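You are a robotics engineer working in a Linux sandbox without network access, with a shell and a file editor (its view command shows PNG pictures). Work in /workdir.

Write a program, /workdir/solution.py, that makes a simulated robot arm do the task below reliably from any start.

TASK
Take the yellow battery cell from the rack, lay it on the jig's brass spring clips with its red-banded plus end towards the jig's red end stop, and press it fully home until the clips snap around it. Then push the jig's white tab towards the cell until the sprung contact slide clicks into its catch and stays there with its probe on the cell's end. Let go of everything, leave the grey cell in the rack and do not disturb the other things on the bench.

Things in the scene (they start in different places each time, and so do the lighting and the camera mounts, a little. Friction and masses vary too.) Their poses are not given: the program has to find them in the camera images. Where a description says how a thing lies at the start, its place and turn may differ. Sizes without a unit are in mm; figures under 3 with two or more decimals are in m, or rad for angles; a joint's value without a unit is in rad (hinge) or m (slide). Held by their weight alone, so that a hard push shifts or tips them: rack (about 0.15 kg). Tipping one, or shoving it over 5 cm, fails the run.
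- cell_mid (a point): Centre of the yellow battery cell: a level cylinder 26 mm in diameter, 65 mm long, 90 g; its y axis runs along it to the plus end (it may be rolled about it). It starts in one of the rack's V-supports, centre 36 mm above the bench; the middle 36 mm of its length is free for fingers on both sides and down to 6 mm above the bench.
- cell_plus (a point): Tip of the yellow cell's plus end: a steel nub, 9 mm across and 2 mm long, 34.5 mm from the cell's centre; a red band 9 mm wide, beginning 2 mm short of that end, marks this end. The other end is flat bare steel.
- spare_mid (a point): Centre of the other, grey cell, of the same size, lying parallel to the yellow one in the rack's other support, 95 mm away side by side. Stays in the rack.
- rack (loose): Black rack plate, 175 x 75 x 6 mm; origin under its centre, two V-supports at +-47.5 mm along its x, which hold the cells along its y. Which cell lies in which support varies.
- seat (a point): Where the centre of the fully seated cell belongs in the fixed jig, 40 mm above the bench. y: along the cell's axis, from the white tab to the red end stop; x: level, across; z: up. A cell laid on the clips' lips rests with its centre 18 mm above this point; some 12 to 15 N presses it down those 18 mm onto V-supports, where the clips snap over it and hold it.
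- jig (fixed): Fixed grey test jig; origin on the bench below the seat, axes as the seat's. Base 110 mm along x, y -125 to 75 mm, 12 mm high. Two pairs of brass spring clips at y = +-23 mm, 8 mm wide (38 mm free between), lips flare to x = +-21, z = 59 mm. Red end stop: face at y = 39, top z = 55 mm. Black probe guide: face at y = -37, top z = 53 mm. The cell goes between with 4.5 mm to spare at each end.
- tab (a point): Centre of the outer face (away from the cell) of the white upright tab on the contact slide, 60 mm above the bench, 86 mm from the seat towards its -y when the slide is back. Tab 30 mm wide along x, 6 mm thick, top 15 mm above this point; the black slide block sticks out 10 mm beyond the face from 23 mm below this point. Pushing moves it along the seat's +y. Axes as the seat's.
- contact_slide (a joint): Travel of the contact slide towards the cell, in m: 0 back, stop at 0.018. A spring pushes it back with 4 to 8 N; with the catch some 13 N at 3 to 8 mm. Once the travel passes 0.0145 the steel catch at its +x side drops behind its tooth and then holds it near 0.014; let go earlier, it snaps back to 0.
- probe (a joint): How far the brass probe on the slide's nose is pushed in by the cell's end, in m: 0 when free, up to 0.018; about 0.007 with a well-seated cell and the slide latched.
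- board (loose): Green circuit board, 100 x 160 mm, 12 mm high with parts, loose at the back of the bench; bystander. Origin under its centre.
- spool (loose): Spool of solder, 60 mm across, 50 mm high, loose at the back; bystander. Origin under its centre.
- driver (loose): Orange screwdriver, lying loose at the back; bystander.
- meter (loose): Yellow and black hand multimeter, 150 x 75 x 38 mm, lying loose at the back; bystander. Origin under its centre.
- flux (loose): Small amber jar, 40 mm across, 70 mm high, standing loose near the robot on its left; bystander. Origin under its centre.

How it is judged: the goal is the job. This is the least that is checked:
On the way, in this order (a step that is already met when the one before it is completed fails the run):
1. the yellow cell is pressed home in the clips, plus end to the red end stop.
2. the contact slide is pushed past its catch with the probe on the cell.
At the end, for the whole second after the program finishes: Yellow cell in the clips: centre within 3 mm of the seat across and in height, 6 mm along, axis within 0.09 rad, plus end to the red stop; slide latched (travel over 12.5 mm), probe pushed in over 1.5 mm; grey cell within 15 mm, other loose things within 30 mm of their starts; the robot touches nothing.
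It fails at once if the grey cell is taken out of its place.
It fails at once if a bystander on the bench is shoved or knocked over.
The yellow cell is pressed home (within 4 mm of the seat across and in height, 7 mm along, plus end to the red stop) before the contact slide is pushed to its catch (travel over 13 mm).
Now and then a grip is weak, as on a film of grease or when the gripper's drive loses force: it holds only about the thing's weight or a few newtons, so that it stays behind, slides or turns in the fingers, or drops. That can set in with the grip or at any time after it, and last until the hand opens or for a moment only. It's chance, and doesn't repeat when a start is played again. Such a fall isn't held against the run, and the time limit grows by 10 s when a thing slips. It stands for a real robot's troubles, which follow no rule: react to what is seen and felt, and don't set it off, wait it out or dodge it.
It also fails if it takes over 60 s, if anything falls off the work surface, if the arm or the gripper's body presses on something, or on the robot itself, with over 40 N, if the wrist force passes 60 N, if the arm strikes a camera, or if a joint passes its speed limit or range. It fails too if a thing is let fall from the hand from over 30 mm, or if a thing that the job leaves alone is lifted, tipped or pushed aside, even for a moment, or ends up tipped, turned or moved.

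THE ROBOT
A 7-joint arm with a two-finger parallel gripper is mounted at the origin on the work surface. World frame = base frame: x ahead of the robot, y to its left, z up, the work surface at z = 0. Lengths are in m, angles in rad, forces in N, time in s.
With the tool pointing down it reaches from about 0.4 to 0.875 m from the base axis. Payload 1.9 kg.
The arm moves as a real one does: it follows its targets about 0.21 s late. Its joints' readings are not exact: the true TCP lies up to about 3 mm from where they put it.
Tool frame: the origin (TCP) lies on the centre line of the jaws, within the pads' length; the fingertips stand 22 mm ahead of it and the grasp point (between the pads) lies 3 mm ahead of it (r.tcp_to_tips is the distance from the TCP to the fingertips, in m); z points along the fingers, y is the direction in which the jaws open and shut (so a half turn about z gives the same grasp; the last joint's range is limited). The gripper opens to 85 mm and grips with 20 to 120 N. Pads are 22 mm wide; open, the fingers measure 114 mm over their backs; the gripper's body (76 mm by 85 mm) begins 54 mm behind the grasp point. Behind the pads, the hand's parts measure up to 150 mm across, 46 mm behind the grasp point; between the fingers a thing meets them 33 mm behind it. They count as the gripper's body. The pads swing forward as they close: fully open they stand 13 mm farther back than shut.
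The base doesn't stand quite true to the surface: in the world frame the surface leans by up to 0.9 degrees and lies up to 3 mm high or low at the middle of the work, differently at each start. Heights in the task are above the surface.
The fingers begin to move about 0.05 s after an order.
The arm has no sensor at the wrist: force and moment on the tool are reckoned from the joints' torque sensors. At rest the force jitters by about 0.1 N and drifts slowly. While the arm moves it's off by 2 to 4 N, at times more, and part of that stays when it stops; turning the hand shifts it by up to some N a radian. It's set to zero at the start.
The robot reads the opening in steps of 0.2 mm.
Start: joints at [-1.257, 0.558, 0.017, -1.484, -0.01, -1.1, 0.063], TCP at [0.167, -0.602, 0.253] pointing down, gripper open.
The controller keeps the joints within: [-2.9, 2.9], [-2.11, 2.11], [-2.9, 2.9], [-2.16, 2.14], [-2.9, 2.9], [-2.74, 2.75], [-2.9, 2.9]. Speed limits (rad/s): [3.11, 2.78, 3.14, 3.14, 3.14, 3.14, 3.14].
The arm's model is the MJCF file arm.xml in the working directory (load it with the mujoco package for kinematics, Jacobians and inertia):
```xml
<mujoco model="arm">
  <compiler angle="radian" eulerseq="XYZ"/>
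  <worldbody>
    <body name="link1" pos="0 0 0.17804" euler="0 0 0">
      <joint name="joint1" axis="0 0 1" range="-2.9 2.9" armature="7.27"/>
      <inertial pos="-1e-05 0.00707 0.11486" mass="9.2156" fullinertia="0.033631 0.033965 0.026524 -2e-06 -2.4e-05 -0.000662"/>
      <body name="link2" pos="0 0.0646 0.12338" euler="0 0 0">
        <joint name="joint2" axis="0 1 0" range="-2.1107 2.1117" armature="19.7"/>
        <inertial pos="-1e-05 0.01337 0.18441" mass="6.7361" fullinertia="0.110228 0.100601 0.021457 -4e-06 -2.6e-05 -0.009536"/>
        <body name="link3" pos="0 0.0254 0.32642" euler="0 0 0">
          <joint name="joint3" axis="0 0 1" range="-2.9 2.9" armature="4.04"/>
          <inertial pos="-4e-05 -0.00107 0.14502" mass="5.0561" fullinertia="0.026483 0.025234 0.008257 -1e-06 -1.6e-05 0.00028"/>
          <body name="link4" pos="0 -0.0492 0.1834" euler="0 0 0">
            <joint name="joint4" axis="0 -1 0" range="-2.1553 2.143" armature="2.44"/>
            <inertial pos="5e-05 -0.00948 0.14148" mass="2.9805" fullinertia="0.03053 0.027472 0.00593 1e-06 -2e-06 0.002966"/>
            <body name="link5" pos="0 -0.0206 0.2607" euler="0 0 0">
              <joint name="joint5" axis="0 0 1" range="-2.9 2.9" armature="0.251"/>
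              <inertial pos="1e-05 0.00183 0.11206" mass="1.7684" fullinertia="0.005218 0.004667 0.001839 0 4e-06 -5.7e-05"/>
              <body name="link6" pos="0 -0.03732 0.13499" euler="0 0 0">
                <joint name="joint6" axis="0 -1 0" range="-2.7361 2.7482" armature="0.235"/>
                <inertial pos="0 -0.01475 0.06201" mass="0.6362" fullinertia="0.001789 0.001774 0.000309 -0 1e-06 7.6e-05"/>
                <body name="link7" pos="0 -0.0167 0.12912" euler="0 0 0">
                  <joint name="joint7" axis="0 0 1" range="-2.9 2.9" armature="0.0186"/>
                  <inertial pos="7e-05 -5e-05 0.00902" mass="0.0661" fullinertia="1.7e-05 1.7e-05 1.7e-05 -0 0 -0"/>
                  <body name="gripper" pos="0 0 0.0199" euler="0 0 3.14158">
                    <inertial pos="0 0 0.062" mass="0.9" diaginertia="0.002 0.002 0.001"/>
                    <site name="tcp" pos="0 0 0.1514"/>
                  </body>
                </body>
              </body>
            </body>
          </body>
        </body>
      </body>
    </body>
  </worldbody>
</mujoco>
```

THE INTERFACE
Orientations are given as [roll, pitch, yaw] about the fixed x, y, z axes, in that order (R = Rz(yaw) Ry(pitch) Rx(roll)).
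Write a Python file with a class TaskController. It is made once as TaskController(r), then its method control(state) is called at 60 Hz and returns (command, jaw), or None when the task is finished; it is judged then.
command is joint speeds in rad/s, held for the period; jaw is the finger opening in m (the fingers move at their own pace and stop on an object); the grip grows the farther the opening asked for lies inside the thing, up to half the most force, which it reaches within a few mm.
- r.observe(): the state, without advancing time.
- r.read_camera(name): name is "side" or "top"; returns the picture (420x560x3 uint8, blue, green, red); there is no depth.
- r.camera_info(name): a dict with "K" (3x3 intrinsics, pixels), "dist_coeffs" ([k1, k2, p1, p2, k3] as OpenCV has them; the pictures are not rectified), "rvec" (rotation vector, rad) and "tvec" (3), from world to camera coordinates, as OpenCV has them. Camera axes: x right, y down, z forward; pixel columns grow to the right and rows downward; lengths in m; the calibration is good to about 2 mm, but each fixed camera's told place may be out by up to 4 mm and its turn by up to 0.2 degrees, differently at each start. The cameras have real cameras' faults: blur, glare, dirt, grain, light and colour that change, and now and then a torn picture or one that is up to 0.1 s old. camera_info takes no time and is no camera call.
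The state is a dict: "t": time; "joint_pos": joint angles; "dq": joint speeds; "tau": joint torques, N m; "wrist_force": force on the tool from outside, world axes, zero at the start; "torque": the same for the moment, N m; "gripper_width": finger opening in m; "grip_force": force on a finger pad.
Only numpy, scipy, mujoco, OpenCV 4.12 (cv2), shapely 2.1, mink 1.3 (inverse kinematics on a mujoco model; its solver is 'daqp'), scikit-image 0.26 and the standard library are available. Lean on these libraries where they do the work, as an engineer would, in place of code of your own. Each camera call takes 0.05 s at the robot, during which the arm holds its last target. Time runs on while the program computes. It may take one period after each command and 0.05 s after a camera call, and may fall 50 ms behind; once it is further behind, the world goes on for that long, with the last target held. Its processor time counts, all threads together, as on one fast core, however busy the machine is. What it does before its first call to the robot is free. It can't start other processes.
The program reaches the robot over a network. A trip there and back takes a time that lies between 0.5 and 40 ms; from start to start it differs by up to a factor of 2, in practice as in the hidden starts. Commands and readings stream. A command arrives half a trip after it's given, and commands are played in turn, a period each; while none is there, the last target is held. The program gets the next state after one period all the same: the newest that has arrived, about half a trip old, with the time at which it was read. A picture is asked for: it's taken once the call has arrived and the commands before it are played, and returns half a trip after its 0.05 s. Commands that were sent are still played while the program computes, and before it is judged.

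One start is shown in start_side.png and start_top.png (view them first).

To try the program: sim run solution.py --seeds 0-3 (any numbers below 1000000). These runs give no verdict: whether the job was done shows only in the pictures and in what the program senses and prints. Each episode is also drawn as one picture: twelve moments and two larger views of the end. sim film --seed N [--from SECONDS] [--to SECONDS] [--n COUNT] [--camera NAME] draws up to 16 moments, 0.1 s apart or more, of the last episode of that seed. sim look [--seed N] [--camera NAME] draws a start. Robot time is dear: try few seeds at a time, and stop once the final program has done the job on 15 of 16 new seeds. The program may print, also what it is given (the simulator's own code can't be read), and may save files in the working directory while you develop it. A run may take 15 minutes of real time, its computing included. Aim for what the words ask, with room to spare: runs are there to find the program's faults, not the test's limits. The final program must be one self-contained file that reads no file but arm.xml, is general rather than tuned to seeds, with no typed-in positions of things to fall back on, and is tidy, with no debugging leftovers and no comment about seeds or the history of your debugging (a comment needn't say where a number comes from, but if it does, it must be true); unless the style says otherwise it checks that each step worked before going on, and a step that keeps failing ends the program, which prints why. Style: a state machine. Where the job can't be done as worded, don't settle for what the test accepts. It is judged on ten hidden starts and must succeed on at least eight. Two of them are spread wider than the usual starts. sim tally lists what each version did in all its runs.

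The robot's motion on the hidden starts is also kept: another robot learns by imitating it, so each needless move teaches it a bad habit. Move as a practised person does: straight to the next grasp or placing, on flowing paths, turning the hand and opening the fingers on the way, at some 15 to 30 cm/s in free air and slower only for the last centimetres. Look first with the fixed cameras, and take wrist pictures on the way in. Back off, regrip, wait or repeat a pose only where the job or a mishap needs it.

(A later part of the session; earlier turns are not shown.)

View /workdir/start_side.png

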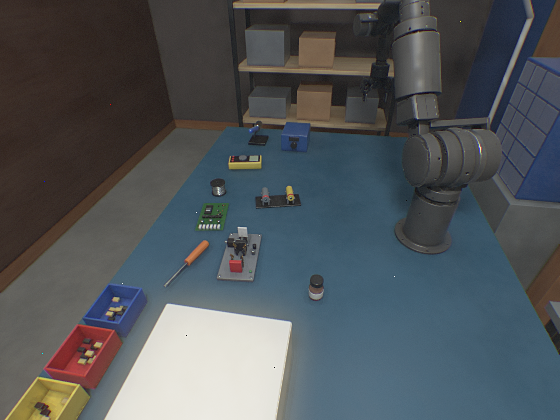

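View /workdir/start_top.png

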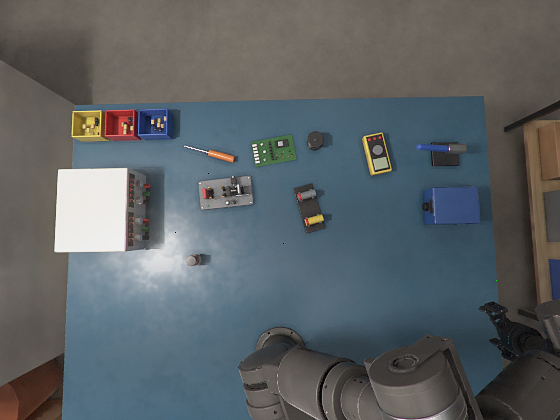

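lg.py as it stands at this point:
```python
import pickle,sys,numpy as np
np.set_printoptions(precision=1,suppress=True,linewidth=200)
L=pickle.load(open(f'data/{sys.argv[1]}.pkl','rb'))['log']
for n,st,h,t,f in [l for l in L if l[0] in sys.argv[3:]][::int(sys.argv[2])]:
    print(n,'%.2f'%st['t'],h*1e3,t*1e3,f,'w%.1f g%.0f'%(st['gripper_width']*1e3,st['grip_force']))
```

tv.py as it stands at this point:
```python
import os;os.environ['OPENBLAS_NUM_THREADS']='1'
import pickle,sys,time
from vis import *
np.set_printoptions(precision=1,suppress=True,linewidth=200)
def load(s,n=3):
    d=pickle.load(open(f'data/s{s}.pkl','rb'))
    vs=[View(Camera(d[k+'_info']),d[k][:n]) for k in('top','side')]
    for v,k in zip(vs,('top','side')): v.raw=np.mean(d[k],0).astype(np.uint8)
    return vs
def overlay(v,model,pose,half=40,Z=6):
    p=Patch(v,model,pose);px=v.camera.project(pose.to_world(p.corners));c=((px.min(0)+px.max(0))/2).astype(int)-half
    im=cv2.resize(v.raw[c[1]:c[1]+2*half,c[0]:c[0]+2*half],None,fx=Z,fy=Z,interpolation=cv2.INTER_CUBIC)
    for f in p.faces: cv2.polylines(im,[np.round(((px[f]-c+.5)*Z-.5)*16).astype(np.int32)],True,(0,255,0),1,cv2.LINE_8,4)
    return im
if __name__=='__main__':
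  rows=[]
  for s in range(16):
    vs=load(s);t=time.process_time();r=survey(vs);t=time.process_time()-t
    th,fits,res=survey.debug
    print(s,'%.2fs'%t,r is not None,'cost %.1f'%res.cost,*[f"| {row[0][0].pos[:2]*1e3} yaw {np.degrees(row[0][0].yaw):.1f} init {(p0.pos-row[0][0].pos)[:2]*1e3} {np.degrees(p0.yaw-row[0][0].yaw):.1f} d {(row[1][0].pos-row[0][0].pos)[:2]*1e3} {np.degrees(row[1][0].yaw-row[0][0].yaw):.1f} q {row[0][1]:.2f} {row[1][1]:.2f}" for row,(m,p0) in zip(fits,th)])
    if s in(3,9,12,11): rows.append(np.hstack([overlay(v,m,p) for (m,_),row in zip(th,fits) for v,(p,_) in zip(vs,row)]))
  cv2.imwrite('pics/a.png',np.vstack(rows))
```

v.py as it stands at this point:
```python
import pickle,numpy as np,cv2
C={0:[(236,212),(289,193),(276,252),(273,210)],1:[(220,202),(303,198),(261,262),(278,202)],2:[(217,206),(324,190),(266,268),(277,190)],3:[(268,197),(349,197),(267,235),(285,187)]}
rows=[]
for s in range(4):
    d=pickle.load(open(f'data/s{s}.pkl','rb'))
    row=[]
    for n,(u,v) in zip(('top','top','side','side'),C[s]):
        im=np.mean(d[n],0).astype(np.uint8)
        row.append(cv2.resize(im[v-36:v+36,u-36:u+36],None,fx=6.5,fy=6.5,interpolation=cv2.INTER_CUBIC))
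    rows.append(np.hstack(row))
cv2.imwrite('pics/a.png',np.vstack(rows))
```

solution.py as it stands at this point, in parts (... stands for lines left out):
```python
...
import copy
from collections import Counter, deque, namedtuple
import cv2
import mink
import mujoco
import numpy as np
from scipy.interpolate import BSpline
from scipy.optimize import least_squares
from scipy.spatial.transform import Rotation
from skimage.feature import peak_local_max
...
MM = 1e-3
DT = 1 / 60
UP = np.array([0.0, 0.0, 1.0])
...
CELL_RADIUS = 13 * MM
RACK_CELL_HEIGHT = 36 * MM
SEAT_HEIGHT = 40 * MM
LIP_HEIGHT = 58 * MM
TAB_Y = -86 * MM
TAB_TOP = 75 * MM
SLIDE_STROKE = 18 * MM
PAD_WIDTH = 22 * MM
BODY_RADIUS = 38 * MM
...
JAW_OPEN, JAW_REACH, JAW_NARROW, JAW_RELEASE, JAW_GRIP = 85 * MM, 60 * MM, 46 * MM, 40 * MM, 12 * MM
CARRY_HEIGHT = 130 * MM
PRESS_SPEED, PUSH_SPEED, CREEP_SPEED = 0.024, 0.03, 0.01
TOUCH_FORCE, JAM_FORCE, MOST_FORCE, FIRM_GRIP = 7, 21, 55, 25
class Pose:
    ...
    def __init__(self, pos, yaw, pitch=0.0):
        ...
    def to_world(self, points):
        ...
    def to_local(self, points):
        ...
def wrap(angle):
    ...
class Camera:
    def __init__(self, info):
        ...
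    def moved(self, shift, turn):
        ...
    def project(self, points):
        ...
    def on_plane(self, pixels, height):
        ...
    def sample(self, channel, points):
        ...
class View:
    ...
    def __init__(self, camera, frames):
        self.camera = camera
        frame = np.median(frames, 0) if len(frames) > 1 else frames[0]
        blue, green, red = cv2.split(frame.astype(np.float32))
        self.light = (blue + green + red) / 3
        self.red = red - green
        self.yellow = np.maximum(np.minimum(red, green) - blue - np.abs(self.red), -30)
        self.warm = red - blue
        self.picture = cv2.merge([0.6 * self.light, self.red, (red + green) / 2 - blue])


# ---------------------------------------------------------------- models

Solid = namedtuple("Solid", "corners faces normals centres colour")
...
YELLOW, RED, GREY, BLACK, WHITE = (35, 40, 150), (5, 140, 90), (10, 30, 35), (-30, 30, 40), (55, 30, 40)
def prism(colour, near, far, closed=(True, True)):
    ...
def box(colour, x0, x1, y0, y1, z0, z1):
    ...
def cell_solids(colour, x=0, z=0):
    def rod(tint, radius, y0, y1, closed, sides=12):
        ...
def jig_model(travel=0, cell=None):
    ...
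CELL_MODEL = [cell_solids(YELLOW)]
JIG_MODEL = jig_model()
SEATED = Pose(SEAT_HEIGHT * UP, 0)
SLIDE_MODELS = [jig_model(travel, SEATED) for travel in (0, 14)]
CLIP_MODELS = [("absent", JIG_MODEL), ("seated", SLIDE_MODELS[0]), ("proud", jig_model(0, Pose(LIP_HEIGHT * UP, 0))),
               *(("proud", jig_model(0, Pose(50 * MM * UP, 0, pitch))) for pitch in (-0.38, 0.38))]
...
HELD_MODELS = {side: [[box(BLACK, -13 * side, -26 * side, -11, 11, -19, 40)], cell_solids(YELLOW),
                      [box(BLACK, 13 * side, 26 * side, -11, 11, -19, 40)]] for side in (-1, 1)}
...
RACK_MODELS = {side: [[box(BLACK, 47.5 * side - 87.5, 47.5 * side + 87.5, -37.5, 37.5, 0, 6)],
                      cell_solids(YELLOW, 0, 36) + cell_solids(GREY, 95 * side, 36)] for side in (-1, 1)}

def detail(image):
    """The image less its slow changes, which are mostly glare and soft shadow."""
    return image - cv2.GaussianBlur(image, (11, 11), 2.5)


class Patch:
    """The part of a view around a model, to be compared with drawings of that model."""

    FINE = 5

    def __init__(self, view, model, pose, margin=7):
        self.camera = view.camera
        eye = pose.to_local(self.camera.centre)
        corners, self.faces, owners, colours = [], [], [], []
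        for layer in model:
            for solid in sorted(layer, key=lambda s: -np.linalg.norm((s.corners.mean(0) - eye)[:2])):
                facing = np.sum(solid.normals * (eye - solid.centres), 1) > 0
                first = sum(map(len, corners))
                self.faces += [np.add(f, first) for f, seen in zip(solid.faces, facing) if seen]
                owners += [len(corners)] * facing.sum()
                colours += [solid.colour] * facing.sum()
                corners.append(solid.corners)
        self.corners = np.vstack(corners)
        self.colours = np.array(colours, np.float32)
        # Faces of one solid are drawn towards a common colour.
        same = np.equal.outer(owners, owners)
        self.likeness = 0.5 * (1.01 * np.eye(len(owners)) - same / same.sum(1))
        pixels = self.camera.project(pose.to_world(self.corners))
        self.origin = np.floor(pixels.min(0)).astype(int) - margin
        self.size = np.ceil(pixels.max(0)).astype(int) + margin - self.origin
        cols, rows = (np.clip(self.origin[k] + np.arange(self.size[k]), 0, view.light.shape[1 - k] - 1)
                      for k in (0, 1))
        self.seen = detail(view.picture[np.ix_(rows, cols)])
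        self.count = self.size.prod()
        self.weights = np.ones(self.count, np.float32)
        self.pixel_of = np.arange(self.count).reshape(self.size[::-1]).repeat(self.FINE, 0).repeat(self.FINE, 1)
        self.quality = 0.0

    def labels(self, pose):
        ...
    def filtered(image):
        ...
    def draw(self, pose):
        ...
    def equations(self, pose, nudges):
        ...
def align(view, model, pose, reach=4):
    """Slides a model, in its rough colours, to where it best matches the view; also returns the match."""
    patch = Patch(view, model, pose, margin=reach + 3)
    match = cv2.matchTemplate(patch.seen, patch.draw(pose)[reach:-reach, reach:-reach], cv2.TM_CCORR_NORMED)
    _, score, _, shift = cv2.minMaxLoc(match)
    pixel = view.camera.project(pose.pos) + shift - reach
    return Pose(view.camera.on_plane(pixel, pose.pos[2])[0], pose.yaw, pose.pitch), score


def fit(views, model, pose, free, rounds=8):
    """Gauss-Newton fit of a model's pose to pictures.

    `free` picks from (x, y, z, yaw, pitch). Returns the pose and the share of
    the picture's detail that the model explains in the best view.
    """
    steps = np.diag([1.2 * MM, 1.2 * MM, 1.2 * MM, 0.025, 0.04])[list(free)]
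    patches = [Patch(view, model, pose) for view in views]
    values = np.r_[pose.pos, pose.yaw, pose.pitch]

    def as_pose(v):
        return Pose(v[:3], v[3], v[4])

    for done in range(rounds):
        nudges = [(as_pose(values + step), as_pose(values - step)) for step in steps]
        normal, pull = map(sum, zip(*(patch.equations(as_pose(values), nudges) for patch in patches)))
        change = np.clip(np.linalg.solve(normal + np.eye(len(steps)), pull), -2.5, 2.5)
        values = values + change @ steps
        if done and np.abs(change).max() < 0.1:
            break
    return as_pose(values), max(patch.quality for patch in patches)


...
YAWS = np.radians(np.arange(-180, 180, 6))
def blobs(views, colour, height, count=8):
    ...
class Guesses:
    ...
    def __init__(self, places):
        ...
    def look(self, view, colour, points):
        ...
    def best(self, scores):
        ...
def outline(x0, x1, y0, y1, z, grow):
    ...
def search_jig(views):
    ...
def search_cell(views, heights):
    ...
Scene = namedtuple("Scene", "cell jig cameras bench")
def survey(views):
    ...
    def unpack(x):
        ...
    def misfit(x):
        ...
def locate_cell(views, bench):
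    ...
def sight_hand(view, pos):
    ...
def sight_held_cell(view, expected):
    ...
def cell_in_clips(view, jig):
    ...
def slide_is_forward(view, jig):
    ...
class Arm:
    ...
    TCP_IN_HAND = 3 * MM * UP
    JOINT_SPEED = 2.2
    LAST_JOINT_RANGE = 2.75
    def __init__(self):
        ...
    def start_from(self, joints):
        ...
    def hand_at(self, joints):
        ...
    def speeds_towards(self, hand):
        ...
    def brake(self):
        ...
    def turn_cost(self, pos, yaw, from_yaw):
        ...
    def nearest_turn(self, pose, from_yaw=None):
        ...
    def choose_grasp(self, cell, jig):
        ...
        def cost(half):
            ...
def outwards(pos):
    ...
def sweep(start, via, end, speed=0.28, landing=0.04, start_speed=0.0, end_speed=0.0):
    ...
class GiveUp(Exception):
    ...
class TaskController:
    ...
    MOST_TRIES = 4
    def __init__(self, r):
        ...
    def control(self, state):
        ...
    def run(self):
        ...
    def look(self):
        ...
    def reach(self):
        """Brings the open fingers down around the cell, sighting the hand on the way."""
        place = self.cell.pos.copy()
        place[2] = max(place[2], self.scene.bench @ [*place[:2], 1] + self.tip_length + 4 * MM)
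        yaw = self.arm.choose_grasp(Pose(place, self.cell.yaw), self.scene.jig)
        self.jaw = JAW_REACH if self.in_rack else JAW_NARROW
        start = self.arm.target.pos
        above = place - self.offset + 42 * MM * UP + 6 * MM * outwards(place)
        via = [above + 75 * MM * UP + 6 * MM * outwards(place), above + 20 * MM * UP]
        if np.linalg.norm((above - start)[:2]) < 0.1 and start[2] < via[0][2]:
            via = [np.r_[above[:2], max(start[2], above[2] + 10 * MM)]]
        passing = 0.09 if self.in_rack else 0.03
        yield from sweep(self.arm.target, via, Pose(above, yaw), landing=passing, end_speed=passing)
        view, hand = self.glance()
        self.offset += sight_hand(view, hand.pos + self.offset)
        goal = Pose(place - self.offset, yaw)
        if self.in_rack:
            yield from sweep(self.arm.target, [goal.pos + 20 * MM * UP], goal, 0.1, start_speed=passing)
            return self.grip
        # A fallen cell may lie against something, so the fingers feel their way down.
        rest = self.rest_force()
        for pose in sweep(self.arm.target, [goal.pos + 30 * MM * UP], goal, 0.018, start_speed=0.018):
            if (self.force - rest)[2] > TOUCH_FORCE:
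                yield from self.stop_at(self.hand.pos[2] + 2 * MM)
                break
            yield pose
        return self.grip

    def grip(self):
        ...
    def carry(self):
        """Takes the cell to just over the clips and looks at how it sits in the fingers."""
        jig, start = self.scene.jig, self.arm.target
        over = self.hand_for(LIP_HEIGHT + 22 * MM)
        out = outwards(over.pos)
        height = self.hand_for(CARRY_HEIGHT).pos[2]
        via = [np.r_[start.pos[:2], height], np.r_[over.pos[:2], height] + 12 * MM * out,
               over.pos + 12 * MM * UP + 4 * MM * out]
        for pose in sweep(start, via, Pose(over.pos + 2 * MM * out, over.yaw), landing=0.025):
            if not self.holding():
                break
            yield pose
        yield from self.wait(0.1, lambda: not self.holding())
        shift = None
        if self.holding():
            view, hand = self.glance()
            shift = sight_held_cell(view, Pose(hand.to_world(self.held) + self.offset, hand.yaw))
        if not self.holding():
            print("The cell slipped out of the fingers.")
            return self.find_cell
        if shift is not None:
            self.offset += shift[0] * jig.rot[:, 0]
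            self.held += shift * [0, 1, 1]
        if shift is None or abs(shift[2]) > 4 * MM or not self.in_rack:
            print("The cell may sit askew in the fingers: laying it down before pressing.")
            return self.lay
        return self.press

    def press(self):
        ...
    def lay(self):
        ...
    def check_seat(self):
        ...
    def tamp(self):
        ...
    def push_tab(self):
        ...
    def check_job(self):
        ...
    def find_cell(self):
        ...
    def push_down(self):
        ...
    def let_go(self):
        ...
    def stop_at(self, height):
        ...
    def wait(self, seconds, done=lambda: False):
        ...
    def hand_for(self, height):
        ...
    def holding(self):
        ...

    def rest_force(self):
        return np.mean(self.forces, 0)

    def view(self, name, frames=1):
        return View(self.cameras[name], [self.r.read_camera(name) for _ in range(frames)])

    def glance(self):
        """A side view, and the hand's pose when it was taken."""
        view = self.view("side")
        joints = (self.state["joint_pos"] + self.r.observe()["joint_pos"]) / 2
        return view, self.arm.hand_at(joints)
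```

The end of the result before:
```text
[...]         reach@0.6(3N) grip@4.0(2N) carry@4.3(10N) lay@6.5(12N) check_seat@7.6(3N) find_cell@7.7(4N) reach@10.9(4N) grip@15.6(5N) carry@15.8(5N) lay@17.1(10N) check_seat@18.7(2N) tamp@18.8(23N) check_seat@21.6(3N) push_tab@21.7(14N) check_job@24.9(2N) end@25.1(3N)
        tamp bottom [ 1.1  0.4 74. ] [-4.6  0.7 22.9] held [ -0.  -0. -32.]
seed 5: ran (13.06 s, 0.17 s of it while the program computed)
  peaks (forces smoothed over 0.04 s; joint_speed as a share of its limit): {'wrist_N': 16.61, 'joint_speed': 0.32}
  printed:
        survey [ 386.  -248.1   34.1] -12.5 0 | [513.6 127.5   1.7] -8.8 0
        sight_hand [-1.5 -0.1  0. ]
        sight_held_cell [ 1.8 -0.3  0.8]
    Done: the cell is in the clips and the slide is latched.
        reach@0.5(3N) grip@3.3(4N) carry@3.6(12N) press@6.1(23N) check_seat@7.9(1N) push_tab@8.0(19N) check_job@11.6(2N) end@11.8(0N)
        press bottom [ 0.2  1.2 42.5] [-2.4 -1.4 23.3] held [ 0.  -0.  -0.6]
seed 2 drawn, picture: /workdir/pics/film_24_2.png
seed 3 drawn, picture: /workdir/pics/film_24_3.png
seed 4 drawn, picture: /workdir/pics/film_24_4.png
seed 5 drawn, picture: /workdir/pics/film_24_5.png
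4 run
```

```bash
cd /workdir; cat > rp.py <<'E'
import os;os.environ['OPENBLAS_NUM_THREADS']='1'
import pickle,sys,time
from solution import *
np.set_printoptions(precision=2,suppress=True,linewidth=200)
def load(n):
    d=pickle.load(open(f'data/{n}.pkl','rb'));P=d['pics']
    sc=survey([View(Camera(i),[p[2] for p in P if p[0]=='look' and p[1]==c][-3:]) for i,c in zip(d['info'],('top','side'))])
    return d,sc
def crop(im,cam,p,txt,h=36,Z=4):
    u,v=cam.project(p).astype(int);im=cv2.copyMakeBorder(im,h,h,h,h,0)
    o=cv2.resize(im[v:v+2*h,u:u+2*h],None,fx=Z,fy=Z,interpolation=cv2.INTER_CUBIC);cv2.putText(o,txt,(2,14),0,.5,(0,255,255));return o
if __name__=='__main__':
  T=[]
  for n in sys.argv[1:]:
    d,sc=load(n);cam=sc.cameras[1];last=None
    for k,c,im,t,hp,hy in d['pics']:
        if k=='look' or c=='top' or (k==last and k=='check_job'): continue
        last=k;v=View(cam,[im]);at=hp
        if k=='reach': print(n,k,sight_hand(v,hp)*1e3);at=hp+.09*UP
        if k=='carry':
            e=Pose(hp,hy);print(n,k,round(align(v,HELD_MODELS[1 if e.to_local(cam.centre)[0]>0 else -1],e,7)[1],2),(lambda r:r if r is None else r*1e3)(sight_held_cell(v,e)))
        if k[:5]=='check': print(n,k,np.array([align(v,m,sc.jig,1)[1] for _,m in CLIP_MODELS]),np.array([fit([v],m,sc.jig,(0,),1)[1] for m in SLIDE_MODELS]),np.array([align(v,m,sc.jig,1)[1] for m in SLIDE_MODELS]));at=sc.jig.to_world([0,-.02,.05])
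        if k!='find_cell': T.append(crop(im,cam,at,f'{n} {k} {t:.1f}'))
  T+=[T[0]*0]*(-len(T)%6);cv2.imwrite('pics/a.png',np.vstack([np.hstack(T[i:i+6]) for i in range(0,len(T),6)]))
E
python rp.py b2 b3 b4 b5; python lg.py b2 3 reach | tail -22;python lg.py b2 3 grip; python lg.py b2 3 carry | tail -14; python lg.py b2 3 press; sim tally | tail -2
```

View /workdir/pics/a.png

```text
b2 reach [ 5.84  1.36 -0.  ]
b2 carry 0.64 [ 7.62  1.43 -1.48]
b2 check_seat [0.38 0.43 0.26 0.38 0.28] [0.44 0.44] [0.43 0.43]
b2 check_job [0.35 0.46 0.24 0.38 0.33] [0.47 0.54] [0.46 0.56]
b3 reach [-0. -0.  0.]
b3 carry 0.59 [ 0.77  0.87 -2.42]
b3 check_seat [0.38 0.47 0.34 0.41 0.37] [0.49 0.49] [0.47 0.48]
b3 check_job [0.44 0.54 0.37 0.44 0.46] [0.57 0.62] [0.54 0.61]
b4 reach [-3.87 -1.    0.  ]
b4 carry 0.27 None
b4 check_seat [0.22 0.15 0.21 0.17 0.18] [0.16 0.15] [0.15 0.14]
b4 reach [ 3.57  1.16 -0.  ]
b4 carry 0.29 None
b4 check_seat [0.2  0.14 0.2  0.15 0.16] [0.15 0.14] [0.14 0.12]
b4 check_seat [0.21 0.32 0.15 0.2  0.24] [0.26 0.26] [0.32 0.32]
b4 check_job [0.21 0.32 0.14 0.2  0.24] [0.28 0.31] [0.32 0.36]
b5 reach [-1.74 -0.15  0.  ]
b5 carry 0.68 [-0.19  0.17 -0.42]
b5 check_seat [0.43 0.49 0.34 0.43 0.35] [0.44 0.44] [0.49 0.48]
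b5 check_job [0.41 0.53 0.3  0.42 0.42] [0.49 0.55] [0.53 0.63]
reach 2.79 [ 111.6 -448.   149.9] [ 138.4 -403.1  130.9] [-0.2 -1.7  1. ] w60.0 g0
reach 2.84 [ 117.2 -436.4  146. ] [ 140.8 -397.9  127.4] [ 0.3 -1.8 -1.1] w60.0 g0
reach 2.89 [ 122.2 -425.8  142.1] [ 141.9 -395.   124.3] [-0.2 -0.9 -0.5] w60.0 g0
reach 2.94 [ 126.5 -416.4  138.2] [ 141.8 -394.6  121.2] [-0.3 -1.4 -0.4] w60.0 g0
reach 2.99 [ 129.9 -408.7  134.4] [ 141.3 -394.5  116.2] [ 0.4 -0.9 -0.1] w60.0 g0
reach 3.04 [ 133.1 -402.9  130.9] [ 140.6 -394.5  108.9] [-0.6 -1.5  0.3] w60.0 g0
reach 3.09 [ 135.8 -399.   127.3] [ 139.9 -394.5   99.5] [ 0.1 -1.1  0.5] w60.0 g0
reach 3.14 [ 137.8 -396.5  122.9] [ 139.4 -394.5   91. ] [ 0.7 -0.4  0.2] w60.0 g0
reach 3.19 [ 139.8 -395.   117.6] [ 139.1 -394.4   84.1] [-0.6 -1.7  0.7] w60.0 g0
reach 3.24 [ 142.1 -394.1  111.6] [ 139.  -394.4   78.3] [ 0.3 -1.   0.6] w60.0 g0
reach 3.29 [ 144.2 -393.9  105.1] [ 139.  -394.4   75.1] [ 0.6 -0.7  0.5] w60.0 g0
reach 3.39 [ 149.4 -391.7   90.9] [ 142.2 -391.9   70.7] [ 1.2 -1.3 -0.4] w60.0 g0
reach 3.44 [ 147.6 -391.8   84.9] [ 140.2 -392.4   66.1] [-0.8 -1.7 -0.7] w60.0 g0
reach 3.49 [ 146.3 -391.9   80.2] [ 138.4 -392.8   61.5] [ 0.1 -2.1  0.8] w60.0 g0
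reach 3.54 [ 145.2 -392.    76.3] [ 136.8 -393.2   56.8] [ 0.1 -1.3  0.5] w60.0 g0
reach 3.59 [ 143.8 -392.2   72.6] [ 135.4 -393.6   52. ] [ 1.4 -1.4  1.6] w60.0 g0
reach 3.64 [ 142.3 -392.4   68.7] [ 134.3 -393.8   47.1] [-0.3 -1.1  1. ] w60.0 g0
reach 3.69 [ 140.7 -392.5   64.5] [ 133.6 -394.    42.8] [ 0.3 -1.2  0.7] w60.0 g0
reach 3.74 [ 139.2 -392.6   59.9] [ 133.2 -394.1   39.2] [-0.9 -0.9  1. ] w60.0 g0
reach 3.79 [ 137.8 -392.7   55.2] [ 133.  -394.2   36.3] [-0.  -1.4  1.1] w60.0 g0
reach 3.84 [ 136.5 -392.8   50.5] [ 133.  -394.2   33.9] [-0.5 -0.5  0.7] w60.0 g0
reach 3.89 [ 135.5 -392.9   46.2] [ 133.  -394.2   33.1] [ 0.1 -1.3  0.2] w60.0 g0
grip 3.91 [ 135.2 -392.9   44.9] [ 133.  -394.2   33.1] [-0.4 -0.6  0.7] w60.0 g0
grip 3.96 [ 134.5 -393.    41.2] [ 133.  -394.2   33.1] [-0.5 -1.4  0.1] w60.0 g0
grip 4.01 [ 134.  -393.    38.4] [ 133.  -394.2   33.1] [ 0.5 -1.2 -0. ] w58.6 g0
grip 4.06 [ 133.7 -393.1   36.5] [ 133.  -394.2   33.1] [ 1.  -1.4 -0.1] w51.7 g0
grip 4.11 [ 133.6 -393.1   35.3] [ 133.  -394.2   33.1] [ 0.9 -1.2  0.8] w44.4 g0
grip 4.16 [ 133.6 -393.1   34.8] [ 133.  -394.2   33.1] [ 0.3 -1.8  0.7] w36.8 g0
grip 4.21 [ 133.8 -393.2   34.6] [ 133.  -394.2   33.1] [-0.3 -1.3  1.3] w29.2 g0
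carry 6.14 [ 20.7 -38.2 127.7] [  6.9   5.4 115.3] [ 0.8 -0.7 -0.9] w24.2 g59
carry 6.19 [ 17.1 -27.7 125.9] [  6.1   6.2 112.5] [-0.1 -1.7 -0.4] w24.2 g59
carry 6.24 [ 13.8 -19.  123.7] [  5.4   5.6 108.2] [ 0.8 -1.  -1.5] w24.2 g59
carry 6.29 [ 11.2 -12.3 121.4] [  4.5   4.8 102.5] [ 1.3 -1.3 -0.6] w24.2 g59
carry 6.34 [  8.9  -7.7 118.5] [ 3.8  4.2 97.6] [-1.  -1.1 -0.6] w24.2 g59
carry 6.39 [  7.7  -4.1 114.7] [ 3.2  3.7 93.5] [-0.2 -0.3 -0.7] w24.2 g59
carry 6.44 [  7.4  -1.4 110.6] [ 2.7  3.3 90.3] [-0.7 -1.9 -0.2] w24.2 g59
carry 6.49 [  7.6   0.7 106.5] [ 2.3  3.  87.6] [-0.3 -2.1 -1.5] w24.2 g59
carry 6.54 [  8.1   2.5 102.6] [ 2.   2.7 85.3] [ 0.2 -0.9  0.1] w24.2 g59
carry 6.59 [ 8.7  3.9 99.2] [ 1.8  2.5 83.5] [ 0.2 -0.2 -0.5] w24.2 g59
carry 6.64 [ 8.3  4.2 95.7] [ 1.6  2.4 82. ] [-0.2  0.1 -0. ] w24.2 g59
carry 6.69 [ 7.1  3.6 92.3] [ 1.5  2.3 81.5] [ 0.6 -1.6 -1.3] w24.2 g59
carry 6.74 [ 5.9  2.8 89.4] [ 1.5  2.3 81.5] [ 0.9 -0.4 -0.7] w24.2 g59
carry 6.79 [ 5.   2.4 87.1] [ 1.5  2.3 81.5] [ 0.6 -1.2 -1. ] w24.2 g59
press 6.81 [ 7.5  2.3 86.5] [ 4.2  2.3 81.4] [ 0.8 -1.  -0.2] w24.2 g59
press 6.91 [ 6.6  2.  84.2] [ 3.7  2.2 79.6] [-0.1 -0.9 -0.8] w24.2 g59
press 6.96 [ 6.1  2.4 83.7] [ 3.   2.  77.2] [-0.4 -0.7 -0.2] w24.2 g59
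press 7.01 [ 5.7  2.7 83.1] [ 2.3  1.8 74.9] [ 0.  -1.4  0.6] w24.2 g59
press 7.06 [ 5.3  2.9 82.1] [ 1.6  1.6 72.5] [ 0.  -1.4 -0.1] w24.2 g59
press 7.11 [ 4.8  2.8 80.7] [ 1.   1.4 70.4] [-0.5 -1.5 -0.2] w24.2 g59
press 7.16 [ 4.2  2.6 78.8] [ 0.5  1.3 68.7] [-0.1 -0.7  0.2] w24.2 g59
press 7.21 [ 3.4  2.4 76.6] [ 0.1  1.2 67.4] [-1.4 -1.   0.3] w24.2 g59
press 7.26 [ 2.6  2.1 74.3] [ 0.   1.2 66.5] [-1.  -1.1 -0.5] w24.2 g59
press 7.31 [ 1.9  1.9 72.3] [ 0.   1.2 65.3] [-0.1 -1.4 -0.5] w24.2 g59
press 7.36 [ 1.3  1.8 70.5] [ 0.   1.2 64.1] [-0.4  0.2 -0.7] w24.2 g59
press 7.41 [ 1.   1.7 69. ] [ 0.   1.2 62.9] [ 0.1 -0.5 -0.1] w24.2 g59
press 7.46 [ 0.8  1.7 67.7] [ 0.   1.2 61.7] [-0.6 -0.8 -0.9] w24.2 g59
press 7.51 [ 0.6  1.8 66.6] [ 0.   1.2 60.5] [-0.7 -1.1 -0.9] w24.2 g59
press 7.56 [ 0.6  1.8 65.4] [ 0.   1.2 59.3] [-0.9 -1.7 -0.1] w24.2 g59
press 7.61 [ 0.5  1.8 64.2] [ 0.   1.2 58.1] [-0.1 -1.4 -0.2] w24.2 g59
press 7.66 [ 0.5  1.8 63. ] [ 0.   1.2 56.9] [ 0.  -1.6 -1.4] w24.2 g59
press 7.71 [ 0.6  1.9 61.8] [ 0.   1.2 55.7] [ 2.4 -1.9  1.3] w24.2 g59
press 7.76 [ 1.   2.3 60.8] [ 0.   1.2 54.5] [ 3.7 -1.5  3.4] w24.2 g59
press 7.81 [ 1.3  2.6 59.8] [ 0.   1.2 53.3] [ 4.1 -1.1  4.3] w24.2 g59
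press 7.86 [ 1.4  2.7 58.8] [ 0.   1.2 52.1] [ 3.4 -1.4  8.4] w24.2 g60
press 7.91 [ 1.5  2.8 57.8] [ 0.   1.2 50.9] [ 3. -2. 10.] w24.2 g60
press 7.96 [ 1.6  2.9 56.7] [ 0.   1.2 49.7] [ 1.6 -2.2 11.2] w24.2 g60
press 8.01 [ 1.6  3.  55.6] [ 0.   1.2 48.5] [ 3.1 -0.5  9.7] w24.2 g60
press 8.06 [ 1.4  2.8 54.2] [ 0.1  1.2 47.3] [ 3.7 -0.2  7.9] w24.2 g60
press 8.11 [ 1.3  2.7 52.8] [ 0.1  1.2 46.1] [ 4.5 -0.8  5.7] w24.2 g59
press 8.16 [ 1.3  2.7 51.5] [ 0.1  1.2 44.9] [ 4.9 -1.1  1.5] w24.2 g59
press 8.21 [ 1.2  2.6 50. ] [ 0.2  1.2 43.7] [ 5.9 -1.   0.2] w24.2 g59
press 8.26 [ 1.1  2.6 48.6] [ 0.3  1.2 42.5] [ 5.9 -0.8 -3.1] w24.2 g59
press 8.31 [ 1.   2.5 47.3] [ 0.5  1.2 42. ] [ 6.8 -0.9 -4.4] w24.2 g59
press 8.36 [ 1.   2.5 46. ] [ 0.7  1.2 41.5] [ 6.7 -1.  -4.6] w24.2 g59
press 8.41 [ 1.   2.5 44.8] [ 0.8  1.2 41. ] [ 7.4 -0.9 -4.4] w24.2 g59
press 8.46 [ 1.   2.5 43.8] [ 1.   1.2 40.5] [ 8.  -0.8 -2.7] w24.2 g59
press 8.51 [ 1.3  2.6 43.2] [ 1.2  1.2 41.2] [11.7 -3.6  9.5] w24.2 g61
press 8.56 [ 1.5  2.7 42.9] [ 1.2  1.2 43.2] [11.9 -5.3 15.8] w24.2 g61
press 8.61 [ 1.   2.9 42.3] [ 1.2  1.2 43.2] [ 0.5  0.3 -0.2] w30.2 g0
version 4, dev.py: 4 runs, on seeds 2-5; peak wrist force 22 N, highest fall 2 mm, largest shift of a thing to be left alone 3 mm
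The program as it stands hasn't run.
```

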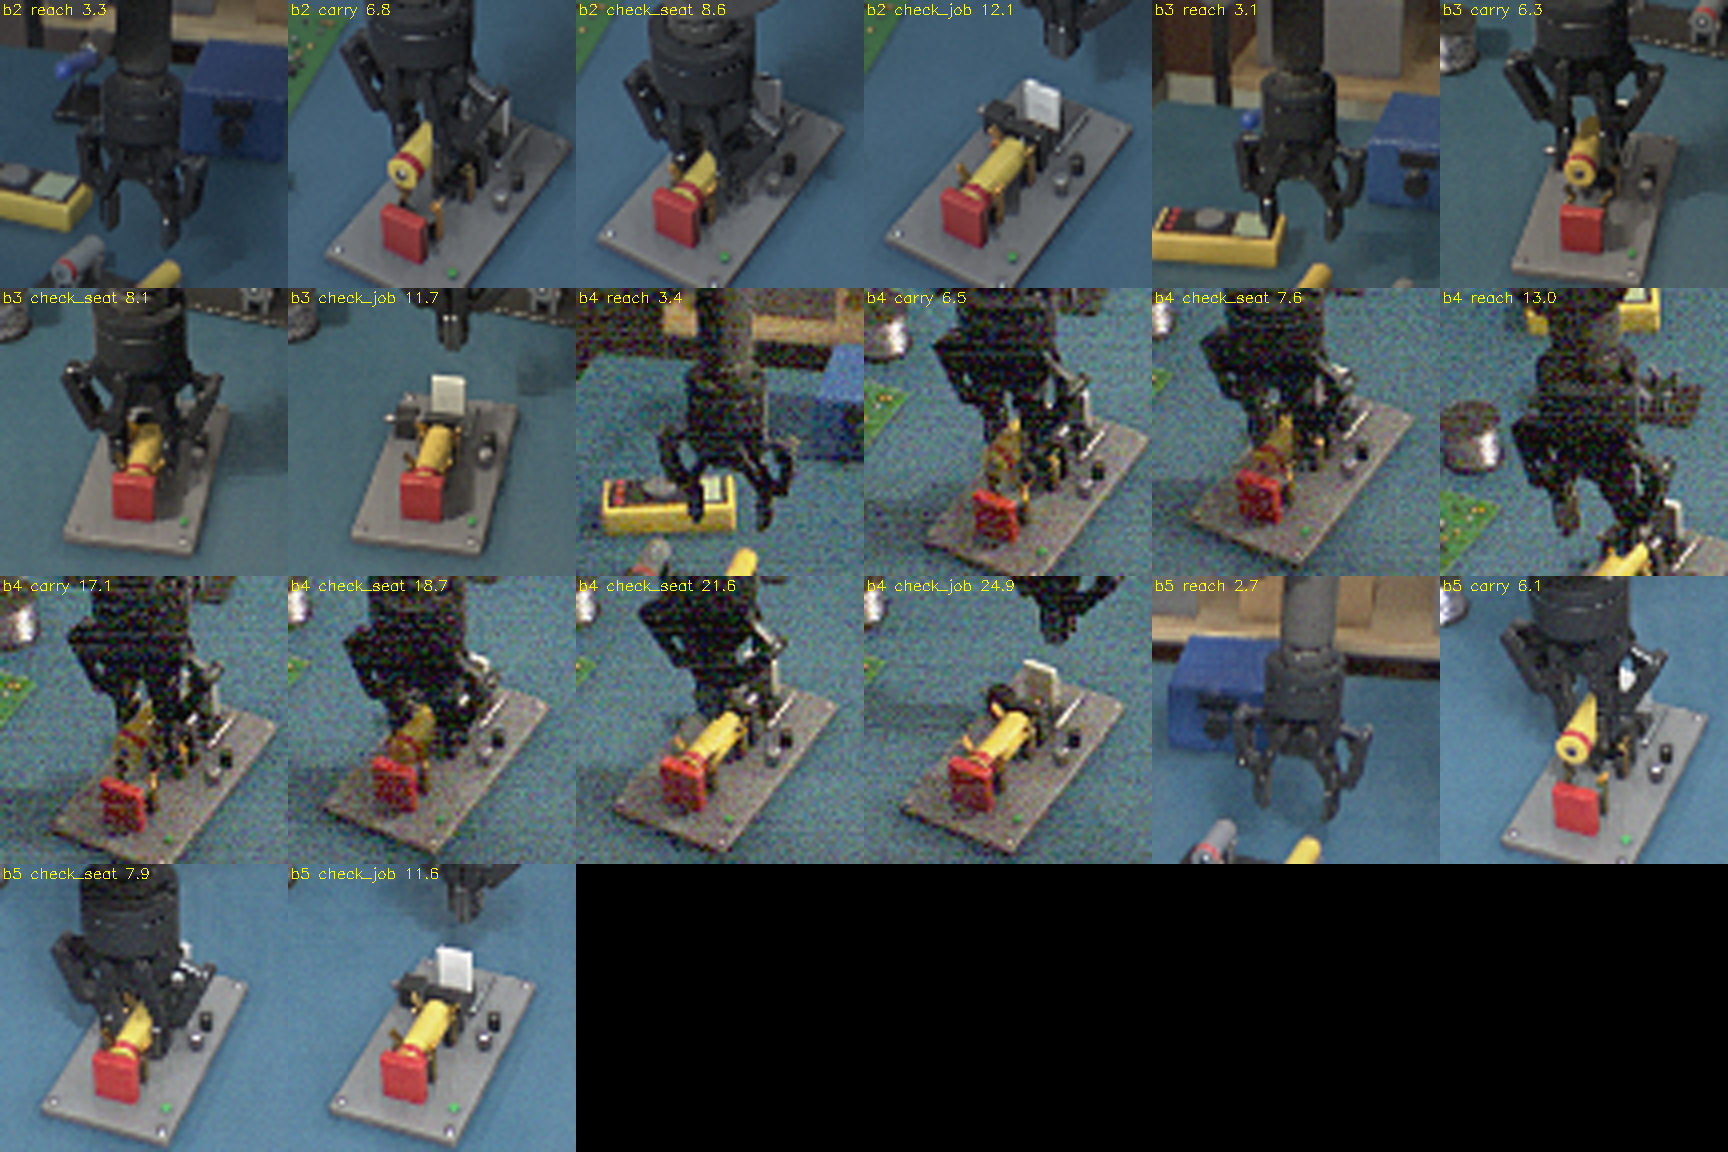

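```bash
cd /workdir; cp solution.py old1.py; python - <<'E'
s=open('solution.py').read()
def rep(a,b):
    global s
    assert s.count(a)==1,a
    s=s.replace(a,b)
def between(a,b,new):
    global s
    i=s.index(a);j=s.index(b,i) if b else len(s);s=s[:i]+new+s[j:]
rep('''(red + green) / 2 - blue])
''','''(red + green) / 2 - blue])
        # The same with shade evened out and grain smoothed, for matching against rough colours.
        shade = 130 / (cv2.GaussianBlur(self.light, (5, 5), 1) + 30)
        self.evened = cv2.GaussianBlur(self.picture * shade[..., None], (5, 5), 0.7)
''')
rep('''    def __init__(self, view, model, pose, margin=7):
        self.camera = view.camera''','''    def __init__(self, camera, picture, model, pose, margin=7):
        self.camera = camera''')
rep("view.light.shape[1 - k]","picture.shape[1 - k]")
rep("detail(view.picture[np","detail(picture[np")
rep("Patch(view, model, pose, margin","Patch(view.camera, view.evened, model, pose, margin")
rep("[Patch(view, model, pose)","[Patch(view.camera, view.picture, model, pose)")
rep('"""The part of a view around','"""The part of a picture around')
between("\n    def glance",None,"")
rep('''        view, hand = self.glance()
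        self.offset += sight_hand(view, hand.pos + self.offset)''','''        self.offset += sight_hand(self.view("side"), self.hand.pos + self.offset)''')
rep('''            view, hand = self.glance()
            shift = sight_held_cell(view, Pose(hand.to_world(self.held) + self.offset, hand.yaw))''','''            expected = Pose(self.hand.to_world(self.held) + self.offset, self.hand.yaw)
            shift = sight_held_cell(self.view("side"), expected)''')
open('solution.py','w').write(s)
E
python rp.py b2 b3 b4 b5
cat > sh.py <<'E'
from rp import *
import solution as S
rows=[]
for n in sys.argv[1:]:
    d,sc=load(n);cam=sc.cameras[1];P=d['pics']
    B=View(cam,[p[2] for p in P if p[0]=='look' and p[1]=='side']);E=View(cam,[p[2] for p in P if p[0]=='check_job'])
    row=[]
    for k in('reach','carry'):
        p=[p for p in P if p[0]==k][0];v=View(cam,[p[2]]);pos=p[4]
        ac=np.cross(pos-cam.centre,UP);ac/=np.linalg.norm(ac)
        pts=pos+np.arange(220,60,-.5)[:,None,None]*MM*UP+np.arange(-70,70,.5)[None,:,None]*MM*ac
        im=cv2.merge([cam.sample(c,pts) for c in cv2.split(p[2])]);im=cv2.convertScaleAbs(im,alpha=1.8)
        x=sight_hand(v,pos)@ac*1e3
        for r in(-38,38):cv2.line(im,(int((x+r+70)*2),0),(int((x+r+70)*2),320),(0,255,0))
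        for z in(100,120,140,160,180):cv2.putText(im,str(z),(0,(220-z)*2+4),0,.4,(0,255,255))
        cv2.putText(im,f'{n} {k} {-x:.1f}',(70,14),0,.5,(0,255,255));rows.append(im)
rows+=[rows[0]*0]*(-len(rows)%6)
cv2.imwrite('pics/a.png',np.vstack([np.hstack(rows[i:i+6]) for i in range(0,len(rows),6)]))
E
python sh.py b2 b3 b4 b5
```

View /workdir/pics/a.png

```text
b2 reach [ 5.84  1.36 -0.  ]
b2 carry 0.63 [ 7.62  1.43 -1.48]
b2 check_seat [0.46 0.48 0.32 0.45 0.35] [0.44 0.44] [0.48 0.48]
b2 check_job [0.47 0.55 0.3  0.45 0.43] [0.47 0.54] [0.55 0.61]
b3 reach [-0. -0.  0.]
b3 carry 0.63 [ 0.77  0.87 -2.42]
b3 check_seat [0.46 0.53 0.43 0.49 0.46] [0.49 0.49] [0.53 0.54]
b3 check_job [0.59 0.64 0.49 0.54 0.56] [0.57 0.62] [0.64 0.68]
b4 reach [-3.87 -1.    0.  ]
b4 carry 0.31 None
b4 check_seat [0.36 0.25 0.32 0.27 0.3 ] [0.16 0.15] [0.25 0.24]
b4 reach [ 3.57  1.16 -0.  ]
b4 carry 0.35 None
b4 check_seat [0.29 0.23 0.3  0.23 0.27] [0.15 0.14] [0.23 0.21]
b4 check_seat [0.35 0.42 0.26 0.3  0.34] [0.26 0.26] [0.42 0.42]
b4 check_job [0.37 0.45 0.26 0.32 0.35] [0.28 0.31] [0.45 0.48]
b5 reach [-1.74 -0.15  0.  ]
b5 carry 0.66 [-0.19  0.17 -0.42]
b5 check_seat [0.53 0.55 0.41 0.51 0.43] [0.44 0.44] [0.55 0.54]
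b5 check_job [0.55 0.63 0.39 0.51 0.52] [0.49 0.55] [0.63 0.69]
```

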